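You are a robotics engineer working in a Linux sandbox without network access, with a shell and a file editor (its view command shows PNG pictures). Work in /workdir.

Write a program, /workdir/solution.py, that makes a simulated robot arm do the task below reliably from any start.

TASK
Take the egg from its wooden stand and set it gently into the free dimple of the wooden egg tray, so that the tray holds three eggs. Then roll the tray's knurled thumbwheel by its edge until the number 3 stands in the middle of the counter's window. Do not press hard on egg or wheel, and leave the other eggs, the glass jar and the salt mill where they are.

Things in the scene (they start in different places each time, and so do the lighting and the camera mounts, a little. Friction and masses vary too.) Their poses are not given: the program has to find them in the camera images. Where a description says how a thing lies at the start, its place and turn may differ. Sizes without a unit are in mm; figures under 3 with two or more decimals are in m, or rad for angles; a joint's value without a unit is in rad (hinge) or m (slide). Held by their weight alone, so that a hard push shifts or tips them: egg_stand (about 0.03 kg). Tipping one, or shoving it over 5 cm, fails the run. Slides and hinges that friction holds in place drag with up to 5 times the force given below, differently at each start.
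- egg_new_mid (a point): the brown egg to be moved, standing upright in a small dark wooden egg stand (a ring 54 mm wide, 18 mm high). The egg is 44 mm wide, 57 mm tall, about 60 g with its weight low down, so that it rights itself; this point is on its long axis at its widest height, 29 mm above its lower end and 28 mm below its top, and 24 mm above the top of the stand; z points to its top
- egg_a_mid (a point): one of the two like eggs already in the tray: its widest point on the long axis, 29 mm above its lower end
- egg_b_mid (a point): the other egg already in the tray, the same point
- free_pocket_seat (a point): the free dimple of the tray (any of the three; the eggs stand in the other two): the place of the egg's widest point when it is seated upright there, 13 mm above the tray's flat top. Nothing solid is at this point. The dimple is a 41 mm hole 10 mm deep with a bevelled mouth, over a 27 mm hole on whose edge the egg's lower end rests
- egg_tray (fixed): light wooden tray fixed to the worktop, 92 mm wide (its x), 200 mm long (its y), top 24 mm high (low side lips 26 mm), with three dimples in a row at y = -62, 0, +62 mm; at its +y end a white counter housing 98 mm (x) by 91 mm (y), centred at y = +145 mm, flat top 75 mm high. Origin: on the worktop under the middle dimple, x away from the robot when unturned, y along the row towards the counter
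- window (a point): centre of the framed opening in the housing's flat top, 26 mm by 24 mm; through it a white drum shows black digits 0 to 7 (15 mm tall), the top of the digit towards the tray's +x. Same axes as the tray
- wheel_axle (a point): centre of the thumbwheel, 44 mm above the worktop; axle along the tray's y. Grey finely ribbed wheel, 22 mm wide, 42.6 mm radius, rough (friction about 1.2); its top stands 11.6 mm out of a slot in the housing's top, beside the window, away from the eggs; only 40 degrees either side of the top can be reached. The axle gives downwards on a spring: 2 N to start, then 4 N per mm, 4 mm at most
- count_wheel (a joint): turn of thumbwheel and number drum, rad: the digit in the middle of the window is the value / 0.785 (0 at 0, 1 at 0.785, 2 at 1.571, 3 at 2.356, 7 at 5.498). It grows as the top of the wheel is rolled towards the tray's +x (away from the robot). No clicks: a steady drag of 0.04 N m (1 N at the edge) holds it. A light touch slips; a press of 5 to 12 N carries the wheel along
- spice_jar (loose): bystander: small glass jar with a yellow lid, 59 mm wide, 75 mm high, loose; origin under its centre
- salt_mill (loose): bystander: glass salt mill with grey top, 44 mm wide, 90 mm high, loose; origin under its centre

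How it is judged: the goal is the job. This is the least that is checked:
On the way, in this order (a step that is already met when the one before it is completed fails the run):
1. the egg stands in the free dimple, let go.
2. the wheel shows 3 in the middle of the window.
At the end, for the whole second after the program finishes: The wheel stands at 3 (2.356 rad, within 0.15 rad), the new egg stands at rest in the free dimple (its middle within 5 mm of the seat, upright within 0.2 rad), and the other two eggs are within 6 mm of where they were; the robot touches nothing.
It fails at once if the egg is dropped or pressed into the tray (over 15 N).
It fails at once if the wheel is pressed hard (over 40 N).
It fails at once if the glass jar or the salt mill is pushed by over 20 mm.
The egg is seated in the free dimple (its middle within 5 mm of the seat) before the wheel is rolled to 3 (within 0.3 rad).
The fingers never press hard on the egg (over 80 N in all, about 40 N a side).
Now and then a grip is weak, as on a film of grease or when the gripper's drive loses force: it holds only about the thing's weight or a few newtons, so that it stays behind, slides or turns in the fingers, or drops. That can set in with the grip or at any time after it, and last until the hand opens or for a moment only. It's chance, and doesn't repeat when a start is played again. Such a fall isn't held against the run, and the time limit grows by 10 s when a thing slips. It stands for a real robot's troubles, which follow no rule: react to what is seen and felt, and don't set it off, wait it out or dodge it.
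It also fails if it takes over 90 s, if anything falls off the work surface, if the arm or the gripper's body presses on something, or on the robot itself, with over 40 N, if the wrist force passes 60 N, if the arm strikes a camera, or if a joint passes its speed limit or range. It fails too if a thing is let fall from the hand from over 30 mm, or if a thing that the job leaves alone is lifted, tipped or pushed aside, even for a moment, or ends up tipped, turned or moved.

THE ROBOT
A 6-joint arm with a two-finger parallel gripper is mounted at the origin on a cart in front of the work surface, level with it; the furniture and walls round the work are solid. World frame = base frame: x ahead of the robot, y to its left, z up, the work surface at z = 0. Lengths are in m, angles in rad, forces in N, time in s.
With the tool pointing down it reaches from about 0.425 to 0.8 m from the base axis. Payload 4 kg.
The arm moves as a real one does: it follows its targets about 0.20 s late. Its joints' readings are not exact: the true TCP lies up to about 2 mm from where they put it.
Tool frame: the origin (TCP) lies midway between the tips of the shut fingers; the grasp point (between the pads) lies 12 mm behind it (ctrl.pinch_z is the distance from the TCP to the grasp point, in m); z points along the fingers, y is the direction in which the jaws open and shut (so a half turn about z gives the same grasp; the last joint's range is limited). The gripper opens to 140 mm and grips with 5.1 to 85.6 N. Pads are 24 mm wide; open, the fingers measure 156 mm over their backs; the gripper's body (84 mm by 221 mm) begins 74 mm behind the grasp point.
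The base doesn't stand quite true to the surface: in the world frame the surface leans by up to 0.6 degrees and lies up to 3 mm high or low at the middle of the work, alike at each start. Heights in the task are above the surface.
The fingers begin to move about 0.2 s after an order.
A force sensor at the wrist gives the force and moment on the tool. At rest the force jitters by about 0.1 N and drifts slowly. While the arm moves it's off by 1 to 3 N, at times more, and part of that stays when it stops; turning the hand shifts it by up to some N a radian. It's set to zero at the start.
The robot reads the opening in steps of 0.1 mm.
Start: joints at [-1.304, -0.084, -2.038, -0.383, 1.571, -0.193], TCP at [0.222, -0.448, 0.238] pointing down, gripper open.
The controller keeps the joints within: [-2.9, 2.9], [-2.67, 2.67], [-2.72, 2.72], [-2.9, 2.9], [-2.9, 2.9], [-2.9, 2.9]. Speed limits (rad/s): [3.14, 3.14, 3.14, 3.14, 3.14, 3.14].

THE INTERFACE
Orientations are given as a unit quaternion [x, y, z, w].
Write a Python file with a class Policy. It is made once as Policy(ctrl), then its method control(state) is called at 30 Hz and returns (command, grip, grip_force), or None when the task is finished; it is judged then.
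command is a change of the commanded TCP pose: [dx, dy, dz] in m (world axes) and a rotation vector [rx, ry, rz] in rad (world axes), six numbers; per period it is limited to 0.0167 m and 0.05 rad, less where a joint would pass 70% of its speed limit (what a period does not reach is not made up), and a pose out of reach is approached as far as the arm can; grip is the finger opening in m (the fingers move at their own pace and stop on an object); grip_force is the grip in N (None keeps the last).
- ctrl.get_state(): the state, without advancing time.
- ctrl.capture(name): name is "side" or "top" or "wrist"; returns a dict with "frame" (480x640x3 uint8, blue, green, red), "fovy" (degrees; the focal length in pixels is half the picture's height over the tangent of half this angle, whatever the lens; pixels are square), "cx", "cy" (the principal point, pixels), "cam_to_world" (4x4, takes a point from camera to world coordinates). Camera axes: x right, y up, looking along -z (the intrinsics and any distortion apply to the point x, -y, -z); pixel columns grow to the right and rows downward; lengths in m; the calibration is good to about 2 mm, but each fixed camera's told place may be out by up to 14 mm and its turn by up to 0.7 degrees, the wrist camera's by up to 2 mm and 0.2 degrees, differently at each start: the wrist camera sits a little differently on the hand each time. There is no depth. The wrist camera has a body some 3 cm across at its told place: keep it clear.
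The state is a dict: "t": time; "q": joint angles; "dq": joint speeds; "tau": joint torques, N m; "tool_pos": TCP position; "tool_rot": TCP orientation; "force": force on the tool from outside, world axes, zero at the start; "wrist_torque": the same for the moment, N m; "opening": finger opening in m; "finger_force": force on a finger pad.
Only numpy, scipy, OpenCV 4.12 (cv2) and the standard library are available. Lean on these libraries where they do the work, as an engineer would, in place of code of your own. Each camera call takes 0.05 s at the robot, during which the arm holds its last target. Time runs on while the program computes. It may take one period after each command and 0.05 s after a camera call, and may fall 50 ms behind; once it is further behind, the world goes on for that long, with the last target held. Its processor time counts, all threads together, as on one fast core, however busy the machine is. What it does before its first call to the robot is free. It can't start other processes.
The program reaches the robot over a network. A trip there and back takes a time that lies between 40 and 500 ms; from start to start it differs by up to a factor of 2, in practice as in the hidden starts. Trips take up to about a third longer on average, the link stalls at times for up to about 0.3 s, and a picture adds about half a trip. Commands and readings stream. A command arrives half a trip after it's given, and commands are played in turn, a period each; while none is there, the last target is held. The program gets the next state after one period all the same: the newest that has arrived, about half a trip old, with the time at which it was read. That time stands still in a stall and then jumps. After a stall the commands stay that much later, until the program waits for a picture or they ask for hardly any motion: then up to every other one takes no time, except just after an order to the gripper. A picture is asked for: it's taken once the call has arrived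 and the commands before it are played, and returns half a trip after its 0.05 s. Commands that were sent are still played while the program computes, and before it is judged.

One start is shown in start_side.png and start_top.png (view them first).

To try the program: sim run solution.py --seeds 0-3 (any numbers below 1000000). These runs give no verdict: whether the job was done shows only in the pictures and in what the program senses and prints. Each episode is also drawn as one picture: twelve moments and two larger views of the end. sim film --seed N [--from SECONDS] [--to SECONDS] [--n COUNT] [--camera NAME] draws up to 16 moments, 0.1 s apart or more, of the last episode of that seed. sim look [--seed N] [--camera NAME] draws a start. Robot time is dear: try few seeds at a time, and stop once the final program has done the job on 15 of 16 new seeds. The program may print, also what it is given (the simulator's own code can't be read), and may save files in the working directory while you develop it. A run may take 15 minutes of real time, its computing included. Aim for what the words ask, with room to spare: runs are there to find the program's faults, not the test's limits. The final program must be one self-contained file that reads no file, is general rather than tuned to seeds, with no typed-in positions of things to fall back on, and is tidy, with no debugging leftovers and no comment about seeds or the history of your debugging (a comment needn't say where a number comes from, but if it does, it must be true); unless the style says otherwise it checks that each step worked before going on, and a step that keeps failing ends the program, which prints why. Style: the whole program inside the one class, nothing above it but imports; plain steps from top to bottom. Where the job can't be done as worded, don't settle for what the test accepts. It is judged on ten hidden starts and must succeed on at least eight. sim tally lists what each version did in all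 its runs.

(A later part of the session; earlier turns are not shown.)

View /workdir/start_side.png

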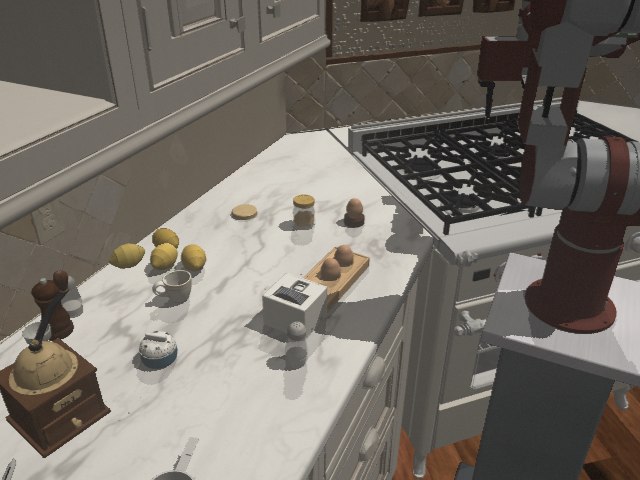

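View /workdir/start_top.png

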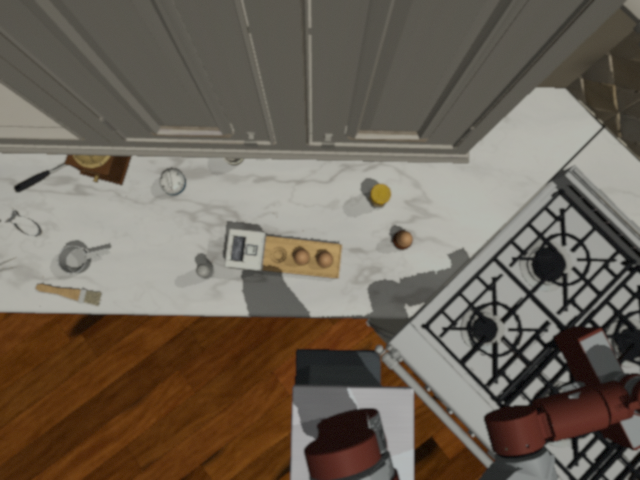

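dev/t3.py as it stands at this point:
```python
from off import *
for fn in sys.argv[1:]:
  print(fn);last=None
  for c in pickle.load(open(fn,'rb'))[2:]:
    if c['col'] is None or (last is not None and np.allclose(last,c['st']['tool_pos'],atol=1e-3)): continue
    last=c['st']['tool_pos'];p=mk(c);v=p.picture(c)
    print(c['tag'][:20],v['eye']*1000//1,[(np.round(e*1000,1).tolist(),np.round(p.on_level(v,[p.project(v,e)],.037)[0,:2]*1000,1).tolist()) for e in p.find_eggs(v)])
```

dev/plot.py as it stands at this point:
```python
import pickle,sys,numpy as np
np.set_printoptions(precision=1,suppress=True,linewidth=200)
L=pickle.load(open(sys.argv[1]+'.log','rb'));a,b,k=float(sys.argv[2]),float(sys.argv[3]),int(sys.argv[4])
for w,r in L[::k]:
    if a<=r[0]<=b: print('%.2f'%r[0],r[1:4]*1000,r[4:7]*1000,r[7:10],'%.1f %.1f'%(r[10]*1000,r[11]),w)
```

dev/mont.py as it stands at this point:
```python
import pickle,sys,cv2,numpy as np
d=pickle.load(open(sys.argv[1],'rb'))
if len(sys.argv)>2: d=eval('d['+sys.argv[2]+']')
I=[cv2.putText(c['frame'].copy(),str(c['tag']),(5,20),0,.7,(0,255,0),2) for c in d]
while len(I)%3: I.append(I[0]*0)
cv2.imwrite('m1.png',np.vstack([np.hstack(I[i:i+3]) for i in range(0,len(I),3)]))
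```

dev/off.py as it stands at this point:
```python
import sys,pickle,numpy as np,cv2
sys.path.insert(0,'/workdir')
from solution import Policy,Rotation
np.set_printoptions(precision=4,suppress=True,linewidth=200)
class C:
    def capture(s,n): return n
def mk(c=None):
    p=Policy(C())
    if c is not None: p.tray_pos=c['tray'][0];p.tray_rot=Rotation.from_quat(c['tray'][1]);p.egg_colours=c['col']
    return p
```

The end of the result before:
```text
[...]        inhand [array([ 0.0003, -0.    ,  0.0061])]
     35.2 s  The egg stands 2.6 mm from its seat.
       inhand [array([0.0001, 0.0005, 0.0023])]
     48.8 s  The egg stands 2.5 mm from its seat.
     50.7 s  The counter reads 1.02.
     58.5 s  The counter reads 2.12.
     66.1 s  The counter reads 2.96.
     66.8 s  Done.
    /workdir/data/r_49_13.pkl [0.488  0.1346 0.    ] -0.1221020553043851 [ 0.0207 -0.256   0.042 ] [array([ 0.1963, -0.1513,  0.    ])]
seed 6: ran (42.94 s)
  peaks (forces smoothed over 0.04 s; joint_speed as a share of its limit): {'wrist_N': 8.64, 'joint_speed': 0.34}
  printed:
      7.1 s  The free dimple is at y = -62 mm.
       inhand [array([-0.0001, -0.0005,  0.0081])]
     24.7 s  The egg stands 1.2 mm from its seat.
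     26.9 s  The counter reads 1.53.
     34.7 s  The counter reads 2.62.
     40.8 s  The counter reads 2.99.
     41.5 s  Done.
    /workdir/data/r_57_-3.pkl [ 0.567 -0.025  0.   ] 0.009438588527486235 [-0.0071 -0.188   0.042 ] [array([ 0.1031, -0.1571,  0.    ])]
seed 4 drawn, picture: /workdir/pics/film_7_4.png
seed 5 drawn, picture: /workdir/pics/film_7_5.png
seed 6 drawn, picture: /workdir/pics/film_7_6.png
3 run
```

```bash
cd /workdir; python3 dev/t3.py data/r_50_10.pkl data/r_49_13.pkl data/r_57_-3.pkl;  python3 dev/plot.py data/r_49_13.pkl 13 17 4; python3 dev/plot.py data/r_49_13.pkl 30 33 4;python3 dev/plot.py data/r_49_13.pkl 37 47 6; python3 dev/mont.py data/r_49_13.pkl 1:19:2
```

View /workdir/m1.png

```text
data/r_50_10.pkl
11.2 locate_egg/move [ 181. -382.  290.] [([187.1, -367.7, 42.0], [187.2, -367.4])]
22.0 carry/settle/wa [ -5. -16. 248.] [([0.8, 61.4, 73.7], [1.9, 77.4]), ([0.4, 0.2, 36.5], [0.4, 0.1])]
29.6 locate_egg/move [ -6.  40. 290.] [([1.1, 62.0, 39.0], [1.2, 62.1])]
31.3 wait [ -5.  86. 290.] [([1.8, 62.4, 35.0], [1.8, 62.6])]
37.7 roll_wheel/wait [ 13.  87. 267.] [([1.6, 62.0, 35.4], [1.7, 62.2])]
38.9 move/settle/wai [ 13.  86. 277.] [([1.6, 62.1, 35.1], [1.7, 62.3])]
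44.5 roll_wheel/wait [  5.  87. 268.] [([1.7, 62.2, 35.5], [1.7, 62.3])]
45.4 roll_wheel/wait [  6.  87. 268.] [([1.7, 62.2, 35.5], [1.7, 62.3])]
46.6 move/settle/wai [  6.  86. 277.] [([1.7, 62.2, 35.0], [1.8, 62.4])]
data/r_49_13.pkl
9.8 locate_egg/move/ [  16. -275.  291.] [([20.8, -256.1, 43.3], [20.9, -255.6])]
18.4 locate_egg/move [  15. -279.  290.] [([23.7, -256.0, 35.4], [23.6, -256.2])]
27.6 carry/settle/wa [ -5. -78. 249.] [([0.3, -0.0, 74.1], [1.3, 16.3]), ([-0.1, -62.1, 37.9], [-0.1, -62.0])]
34.6 locate_egg/move [ -5. -23. 290.] [([2.5, 1.0, 35.8], [2.4, 0.9]), ([0.4, 62.9, 36.8], [0.4, 62.8])]
41.0 carry/settle/wa [ -5. -77. 249.] [([0.1, 0.5, 70.3], [0.9, 14.9]), ([-0.1, -62.1, 37.8], [-0.1, -62.0])]
48.2 locate_egg/move [ -5. -23. 290.] [([2.3, 1.2, 35.7], [2.2, 1.1]), ([0.4, 63.0, 36.6], [0.4, 62.8])]
50.4 move/settle/wai [ -5.  86. 291.] [([1.1, 63.2, 38.0], [1.2, 63.1])]
56.9 roll_wheel/wait [ 13.  87. 267.] []
58.3 move/settle/wai [ 13.  86. 277.] [([1.3, 62.9, 37.5], [1.3, 62.8])]
64.5 roll_wheel/wait [  8.  87. 268.] []
65.8 move/settle/wai [  8.  86. 277.] [([1.3, 63.0, 37.2], [1.3, 62.9])]
data/r_57_-3.pkl
9.0 locate_egg/move/ [  -9. -209.  290.] [([-7.2, -188.1, 43.6], [-7.2, -187.6])]
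16.2 carry/settle/wa [  -5. -140.  248.] [([-0.1, -62.5, 76.1], [1.0, -45.1])]
24.2 locate_egg/move [ -5. -84. 290.] [([-0.1, -60.9, 40.0], [-0.1, -60.6]), ([0.1, 2.2, 37.5], [0.1, 2.4]), ([0.0, 63.1, 40.1], [0.1, 65.0])]
26.6 move/settle/wai [ -5.  86. 290.] [([1.5, 63.6, 41.4], [1.6, 63.2])]
33.1 roll_wheel/wait [ 13.  86. 267.] [([1.5, 62.8, 38.6], [1.4, 62.6])]
34.5 move/settle/wai [ 13.  86. 277.] [([1.5, 62.9, 38.7], [1.4, 62.7])]
39.4 roll_wheel/wait [  0.  87. 268.] [([1.5, 63.1, 40.0], [1.5, 62.8])]
40.6 move/settle/wai [  0.  86. 277.] [([1.5, 63.4, 40.4], [1.6, 63.0])]
13.04 [  20.7 -256.    35. ] [  20.6 -256.    37.3] [ 1.   0.1 -0.6] 65.9 0.0 pick_up/move/settle/wait
13.17 [  20.7 -256.    35. ] [  20.9 -256.1   35.9] [ 1.1  0.4 -0.5] 65.9 0.0 pick_up/move/settle/wait
13.31 [  20.7 -256.    35. ] [  21.  -256.1   35.6] [ 1.3  0.  -0.3] 65.9 0.0 pick_up/move/settle/wait
13.44 [  20.7 -256.    35. ] [  20.9 -256.1   35.3] [ 1.4  0.  -0. ] 65.9 0.0 pick_up/wait
13.56 [  20.7 -256.    35. ] [  20.8 -256.1   35.2] [1.3 0.  0.1] 65.9 0.0 pick_up/wait
13.70 [  20.7 -256.    35. ] [  20.8 -256.1   35.1] [ 1.3  0.1 -0.3] 65.9 0.0 pick_up/wait
13.83 [  20.7 -256.    35. ] [  20.7 -256.    35.1] [ 1.3  0.  -0.1] 53.8 0.0 pick_up/wait
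13.97 [  20.7 -256.    35. ] [  20.7 -256.1   35. ] [1.1 0.1 0.4] 43.4 8.0 pick_up/wait
14.10 [  20.7 -256.    35. ] [  20.7 -256.1   35.1] [1.  0.2 0.3] 43.6 4.6 pick_up/wait
14.24 [  20.7 -256.    35.7] [  20.7 -256.1   35. ] [1.2 0.1 0.2] 43.7 2.6 pick_up/move/glide
14.38 [  20.7 -256.    40.7] [  20.7 -256.1   35.1] [1.2 0.1 0.1] 43.7 2.5 pick_up/move/glide
14.51 [  20.7 -256.    49.2] [  20.7 -256.1   35. ] [ 1.5  0.1 -0.2] 43.7 2.5 pick_up/move/glide
14.64 [  20.7 -256.    58.4] [  20.  -255.8   37. ] [ 1.6  0.1 -0.6] 43.7 2.5 pick_up/move/glide
14.77 [  20.7 -256.    65.4] [  20.3 -255.9   43.2] [1.2 0.7 0. ] 43.2 2.5 pick_up/move/glide
14.91 [  20.7 -256.    68. ] [  20.5 -256.    52.6] [ 0.  -0.3  1.7] 36.1 2.7 pick_up/move/glide
15.04 [  20.7 -256.    68. ] [  21.  -256.2   60.9] [0.6 1.7 2.9] 28.4 2.7 pick_up/move/settle/wait
15.18 [  20.7 -256.    68. ] [  21.6 -256.4   66.6] [-0.1  0.   5.4] 15.6 2.9 pick_up/move/settle/wait
15.26 [  20.7 -256.    68. ] [  21.7 -256.4   68. ] [0.5 0.  5. ] 9.2 2.6 pick_up/move/settle/wait
15.43 [  20.7 -256.    68. ] [  21.4 -256.3   68.5] [1.6 0.3 5. ] 6.2 2.7 pick_up/move/settle/wait
15.57 [  20.7 -256.    68. ] [  21.3 -256.2   68.6] [1.5 0.1 4.8] 6.3 2.6 pick_up/move/settle/wait
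15.71 [  20.7 -256.    68. ] [  21.2 -256.2   68.5] [1.7 0.1 4.4] 6.9 2.5 pick_up/move/settle/wait
15.84 [  20.7 -256.    68. ] [  21.1 -256.1   68.4] [1.8 0.  4.7] 7.4 2.5 pick_up/move/settle/wait
15.97 [  20.7 -256.    68. ] [  21.1 -256.1   68.4] [ 1.7 -0.1  4.8] 7.4 2.6 pick_up/move/settle/wait
16.11 [  20.7 -256.    68. ] [  21.1 -256.1   68.4] [1.8 0.2 4.7] 7.6 2.5 pick_up/move/settle/wait
16.23 [  20.7 -256.    68. ] [  21.  -256.1   68.3] [1.7 0.2 4.8] 7.6 2.5 let_go/wait
16.37 [  20.7 -256.    68. ] [  21.  -256.1   68.3] [1.8 0.1 4.8] 7.7 2.5 let_go/wait
16.50 [  20.7 -256.    68. ] [  20.9 -256.    68.2] [2.1 0.2 4.7] 8.5 2.5 let_go/wait
16.64 [  20.7 -256.    68. ] [  20.  -255.7   67.4] [1.1 0.3 1.5] 20.7 0.5 let_go/wait
16.77 [  20.7 -256.    68. ] [  19.2 -255.4   66.7] [1.  0.2 0.1] 49.0 0.0 let_go/wait
16.89 [  20.7 -256.    68.6] [  19.1 -255.4   66.6] [ 1.1  0.1 -0.1] 64.4 0.0 let_go/glide
30.06 [-0.3  0.  38.2] [-0.2  0.1 39. ] [ 1.2 -0.  -0.4] 43.4 8.0 set_down
30.19 [-0.3  0.  37.8] [-0.2  0.1 38.8] [ 1.2  0.2 -0.5] 43.4 8.0 set_down
30.32 [-0.3  0.  37.4] [-0.3  0.1 38.5] [ 1.1  0.1 -0.5] 43.4 8.0 set_down
30.45 [-0.3  0.  37. ] [-0.3  0.1 38.1] [ 1.2  0.3 -0.3] 43.4 8.0 set_down
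30.59 [-0.3  0.  36.6] [-0.3  0.1 37.7] [ 1.3  0.3 -0.2] 43.4 8.0 set_down
30.73 [-0.3  0.  36.2] [-0.3  0.1 37.3] [ 1.5  0.3 -0.4] 43.4 8.0 set_down
30.86 [-0.3  0.  35.8] [-0.3  0.1 36.9] [ 1.3  0.2 -0.3] 43.4 8.0 set_down
30.99 [-0.3  0.  35.4] [-0.3  0.1 36.5] [ 1.1  0.1 -0.5] 43.4 8.0 set_down
31.12 [-0.3  0.  35. ] [-0.3  0.1 36.1] [ 1.1  0.2 -0.5] 43.4 8.0 set_down
31.26 [-0.3  0.  34.6] [-0.3  0.1 35.7] [ 1.2 -0.1 -0.7] 43.4 8.0 set_down
31.39 [-0.3  0.  34.2] [-0.3  0.1 35.3] [ 1.4  0.2 -0.4] 43.4 8.0 set_down
31.52 [-0.3  0.  33.8] [-0.3  0.1 34.9] [ 1.5  0.  -0.3] 43.4 8.0 set_down
31.65 [-0.3  0.  33.4] [-0.2  0.1 34.6] [ 1.9 -0.2 -0.5] 43.4 8.0 set_down
31.79 [-0.3  0.  33. ] [-0.1  0.1 34.2] [ 1.9  0.  -0.3] 43.4 8.0 set_down
31.92 [-0.3  0.  32.6] [-0.1  0.  33.9] [ 2.3 -0.   0.3] 43.4 8.0 set_down
32.06 [-0.3  0.  33.7] [ 0.1  0.  33.6] [2.4 0.1 1.1] 43.4 8.0 set_down/wait
32.19 [-0.3  0.  33.7] [ 0.2  0.1 33.3] [2.8 0.1 1.8] 43.4 8.0 set_down/wait
32.32 [-0.3  0.  33.7] [ 0.2  0.1 33.2] [3.3 0.2 1.8] 43.4 8.0 let_go/wait
32.45 [-0.3  0.  33.7] [ 0.1 -0.  33.4] [3.9 0.3 1. ] 43.4 8.0 let_go/wait
32.58 [-0.3  0.  33.7] [-0.  -0.1 33.6] [3.8 0.1 0.7] 43.4 8.0 let_go/wait
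32.72 [-0.3  0.  33.7] [-1.3 -0.  32.7] [ 0.8  0.  -0.7] 60.9 0.0 let_go/wait
32.84 [-0.3  0.  36.6] [-1.1  0.1 33. ] [ 1.3  0.4 -0.5] 65.6 0.0 let_go/glide
32.99 [-0.3  0.  48.6] [-1.   0.1 33.1] [ 1.3  0.3 -0.2] 65.9 0.0 let_go/glide
37.01 [ 2.4  0.9 63.3] [ 2.9  1.  93.8] [1.5 0.3 0.8] 65.9 0.0 pick_up/move/glide
37.22 [ 2.4  0.9 44.7] [ 2.7  0.9 77.8] [1.4 0.4 1.3] 65.9 0.0 pick_up/move/glide
37.41 [ 2.4  0.9 32.5] [ 2.7  0.9 59.6] [ 1.2 -1.   0. ] 65.9 0.0 pick_up/move/glide
37.61 [ 2.4  0.9 30. ] [ 2.4  0.8 42.2] [ 0.5  0.1 -0.1] 65.9 0.0 pick_up/move/settle/wait
37.82 [ 2.4  0.9 30. ] [ 2.4  0.7 32.2] [1.  0.1 0. ] 65.9 0.0 pick_up/move/settle/wait
38.02 [ 2.4  0.9 30. ] [ 2.8  0.9 30.7] [1.2 0.1 0.1] 65.9 0.0 pick_up/move/settle/wait
38.22 [ 2.4  0.9 30. ] [ 2.7  0.9 30.3] [1.2 0.  0.1] 65.9 0.0 pick_up/wait
38.42 [ 2.4  0.9 30. ] [ 2.5  0.8 30.1] [ 1.3  0.  -0. ] 65.9 0.0 pick_up/wait
38.61 [ 2.4  0.9 30. ] [ 2.5  0.8 30. ] [ 1.4 -0.1 -0.2] 53.8 0.0 pick_up/wait
38.81 [ 2.4  0.9 30. ] [ 2.4  0.9 30. ] [0.2 0.1 0.9] 43.4 8.0 pick_up/wait
39.02 [ 2.4  0.9 30.6] [ 2.4  0.9 30. ] [0.4 0.  1. ] 43.4 8.0 pick_up/move/glide
39.22 [ 2.4  0.9 38.2] [ 2.4  0.9 30. ] [0.1 0.  1.2] 43.4 8.0 pick_up/move/glide
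39.42 [ 2.4  0.9 51.3] [ 1.7  0.7 31.4] [ 1.1 -0.6 -0.9] 43.4 8.0 pick_up/move/glide
39.61 [ 2.4  0.9 63.2] [ 2.3  0.8 40.8] [ 2.1  1.2 -0.8] 43.4 8.0 pick_up/move/glide
39.81 [ 2.4  0.9 68. ] [ 2.   0.7 53.4] [ 0.1  0.3 -1.3] 43.4 8.0 pick_up/move/glide
40.01 [ 2.4  0.9 68. ] [ 2.5  0.9 64. ] [0.3 0.6 0.3] 43.4 8.0 pick_up/move/settle/wait
40.21 [ 2.4  0.9 68. ] [ 2.3  0.8 67.2] [ 1.3 -0.  -0.7] 43.4 8.0 pick_up/move/settle/wait
40.41 [ 2.2  0.8 68. ] [ 2.3  0.8 67.6] [ 1.1 -0.1 -0.5] 43.4 8.0 carry/glide
40.61 [ 0.2  0.1 68. ] [ 2.4  0.8 67.8] [ 1.3  0.1 -0.5] 43.4 8.0 carry/glide
40.81 [ 0. -0. 68.] [ 2.1  0.7 68.3] [ 1.4 -0.1 -0. ] 43.4 8.0 carry/settle/wait
41.02 [-0.  -0.  67.8] [ 0.3  0.4 68.1] [ 1.2 -0.2 -0.5] 43.4 8.0 set_down/move/glide
41.47 [-0.  -0.4 60.6] [-0.   0.1 68. ] [ 1.5  0.2 -0.4] 43.4 8.0 set_down/move/glide
41.66 [-0.1 -0.5 58.7] [ 0.8  0.1 67.2] [ 1.1 -0.2 -0.2] 43.4 8.0 set_down/move/settle/wait
41.87 [-0.1 -0.5 58.7] [-0.4 -0.5 60. ] [ 1.1  0.3 -0.8] 43.4 8.0 set_down/move/settle/wait
42.07 [-0.1 -0.5 57.8] [ 0.1 -0.5 59.1] [ 1.2  0.2 -0.6] 43.4 8.0 set_down/move/glide
42.27 [-0.1 -0.5 51.4] [ 0.1 -0.4 58.9] [ 1.1  0.1 -0.7] 43.4 8.0 set_down/move/glide
42.46 [-0.1 -0.5 44.4] [ 0.2 -0.4 56.6] [ 0.8  0.  -1.1] 43.4 8.0 set_down/move/glide
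42.66 [-0.1 -0.5 42.7] [-0.1 -0.5 49.7] [ 1.   0.4 -0.6] 43.4 8.0 set_down/move/settle/wait
42.86 [-0.1 -0.5 42.7] [-0.3 -0.5 44. ] [ 0.9  0.2 -1.1] 43.4 8.0 set_down/move/settle/wait
43.07 [-0.1 -0.5 42.7] [ 0.  -0.4 43.1] [ 1.3  0.3 -0.7] 43.4 8.0 set_down/mean_lift
43.26 [-0.1 -0.5 42.5] [ 0.1 -0.4 43. ] [ 1.1  0.2 -0.5] 43.4 8.0 set_down
43.46 [-0.1 -0.5 41.9] [-0.  -0.5 42.8] [ 1.2  0.1 -0.7] 43.4 8.0 set_down
43.66 [-0.1 -0.5 41.3] [-0.  -0.5 42.4] [ 1.6  0.1 -0.7] 43.4 8.0 set_down
43.87 [-0.1 -0.5 40.7] [-0.  -0.5 41.8] [ 1.2  0.2 -0.5] 43.4 8.0 set_down
44.06 [-0.1 -0.5 40.1] [-0.  -0.5 41.2] [ 1.1  0.2 -0.5] 43.4 8.0 set_down
44.27 [-0.1 -0.5 39.5] [-0.1 -0.5 40.6] [ 1.1 -0.1 -0.6] 43.4 8.0 set_down
44.47 [-0.1 -0.5 38.9] [-0.1 -0.5 40. ] [ 1.1  0.1 -0.7] 43.4 8.0 set_down
44.67 [-0.1 -0.5 38.3] [-0.1 -0.5 39.4] [ 1.2 -0.1 -0.4] 43.4 8.0 set_down
44.86 [-0.1 -0.5 37.7] [-0.1 -0.5 38.8] [ 1.4  0.1 -0.4] 43.4 8.0 set_down
45.06 [-0.1 -0.5 37.1] [-0.1 -0.5 38.2] [ 1.1  0.  -0.6] 43.4 8.0 set_down
45.27 [-0.1 -0.5 36.5] [-0.1 -0.5 37.6] [ 1.2  0.1 -0.6] 43.4 8.0 set_down
45.46 [-0.1 -0.5 35.9] [ 0.1 -0.5 37.2] [1.7 0.4 0.1] 43.4 8.0 set_down
45.67 [-0.1 -0.5 36.8] [ 0.3 -0.5 36.8] [ 2.1 -0.2  1.2] 43.4 8.0 set_down/wait
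45.85 [-0.1 -0.5 36.8] [ 0.5 -0.4 36.4] [3.  0.5 2.3] 43.4 8.0 let_go/wait
46.07 [-0.1 -0.5 36.8] [ 0.3 -0.5 36.6] [3.2 0.4 1.3] 43.4 8.0 let_go/wait
46.26 [-0.1 -0.5 36.8] [-0.6 -0.6 36.2] [ 1.2 -1.  -0. ] 49.6 0.0 let_go/wait
46.46 [-0.1 -0.5 39.9] [-1.1 -0.6 36. ] [ 1.3  0.3 -0.2] 65.7 0.0 let_go/glide
46.66 [-0.1 -0.5 61.2] [-0.9 -0.7 36.3] [ 1.1  0.1 -0.6] 65.9 0.0 let_go/glide
46.87 [-0.1 -0.5 90.2] [-0.9 -0.7 44.6] [ 1.7 -0.1 -1. ] 65.9 0.0 let_go/glide
```

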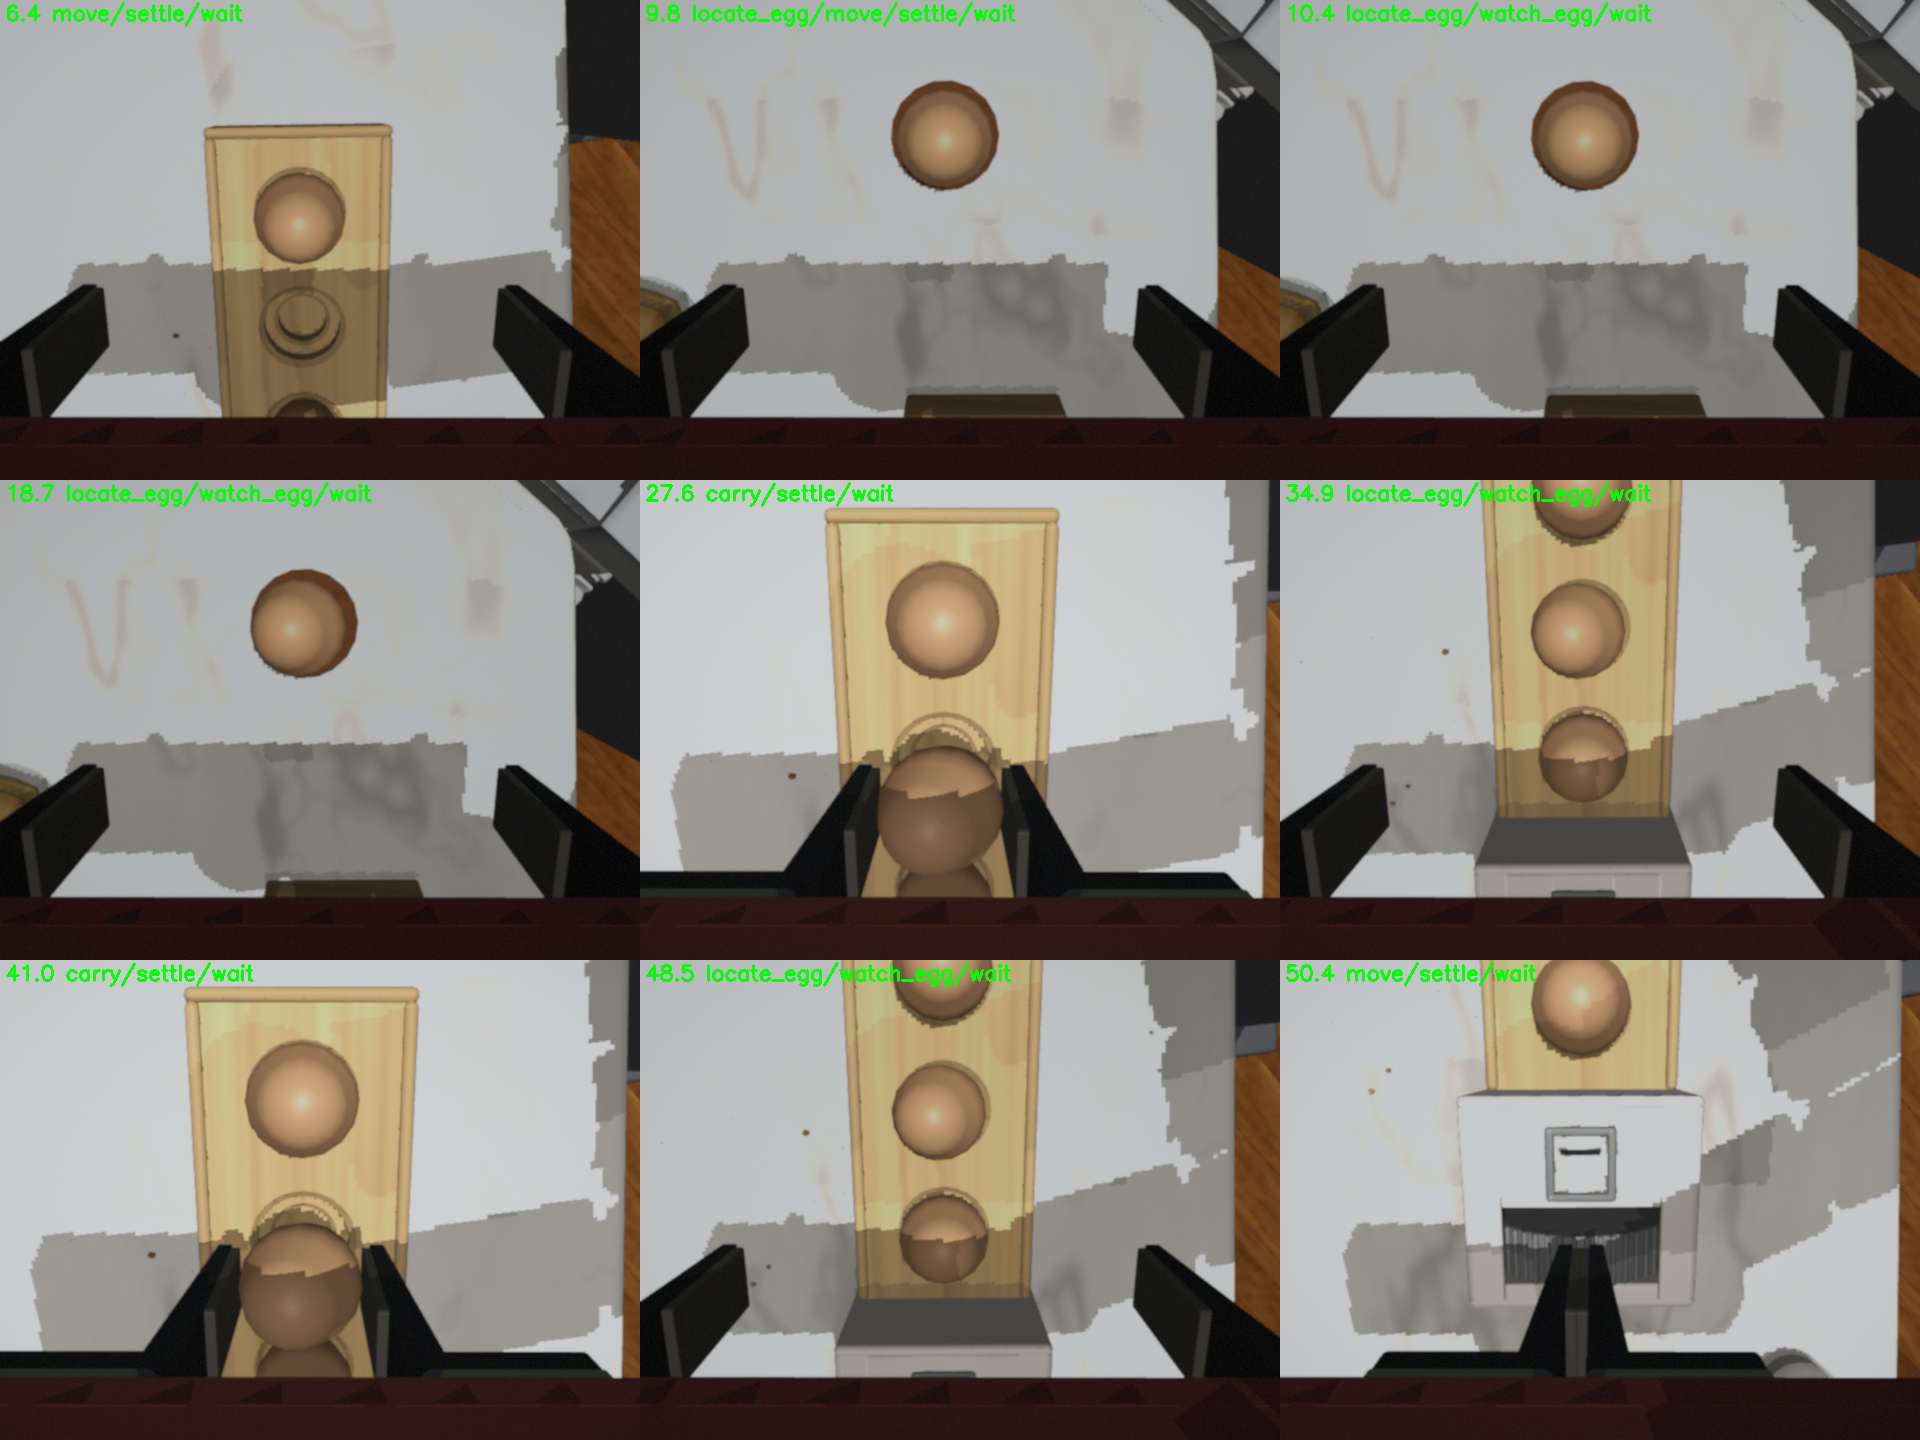

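```bash
cd /workdir; cat > dev/t4.py <<'E'
from off import *
T=[]
for fn in sys.argv[1:]:
  last=None
  for c in pickle.load(open(fn,'rb'))[2:]:
    if c['col'] is None or (last is not None and np.allclose(last,c['st']['tool_pos'],atol=1e-3)) or ('locate' not in c['tag'] and abs(c['st']['tool_pos'][2]-.11)>.003 and 'carry' not in c['tag']): continue
    last=c['st']['tool_pos'];p=mk(c);v=p.picture(c)
    for e in p.find_eggs(v)[:1]:
        u=p.project(v,e);r=int(.027*538/(v['eye'][2]-e[2]))
        im=cv2.resize(cv2.getRectSubPix(c['frame'],(2*r,2*r),tuple(u.tolist())).astype('f4').mean(2),(240,240),interpolation=2)
        l=np.log(im);lap=cv2.GaussianBlur(l,(0,0),2.5)-cv2.GaussianBlur(l,(0,0),6)
        T.append(cv2.putText(np.hstack([im*255/np.percentile(im[60:180,60:180],99.5),128+lap*4000]).clip(0,255).astype('u1'),fn[7:12]+' '+c['tag'][:9],(3,12),0,.45,255))
while len(T)%4:T.append(T[0]*0)
cv2.imwrite('m1.png',np.vstack([np.hstack(T[i:i+4]) for i in range(0,len(T),4)]))
E
python3 dev/t4.py data/r_*.pkl; python3 -c "
import cv2;cv2.imwrite('m2.png',cv2.resize(cv2.imread('start_side.png')[185:300,300:400],None,fx=8,fy=8,interpolation=2))"
```

View /workdir/m1.png

View /workdir/m2.png

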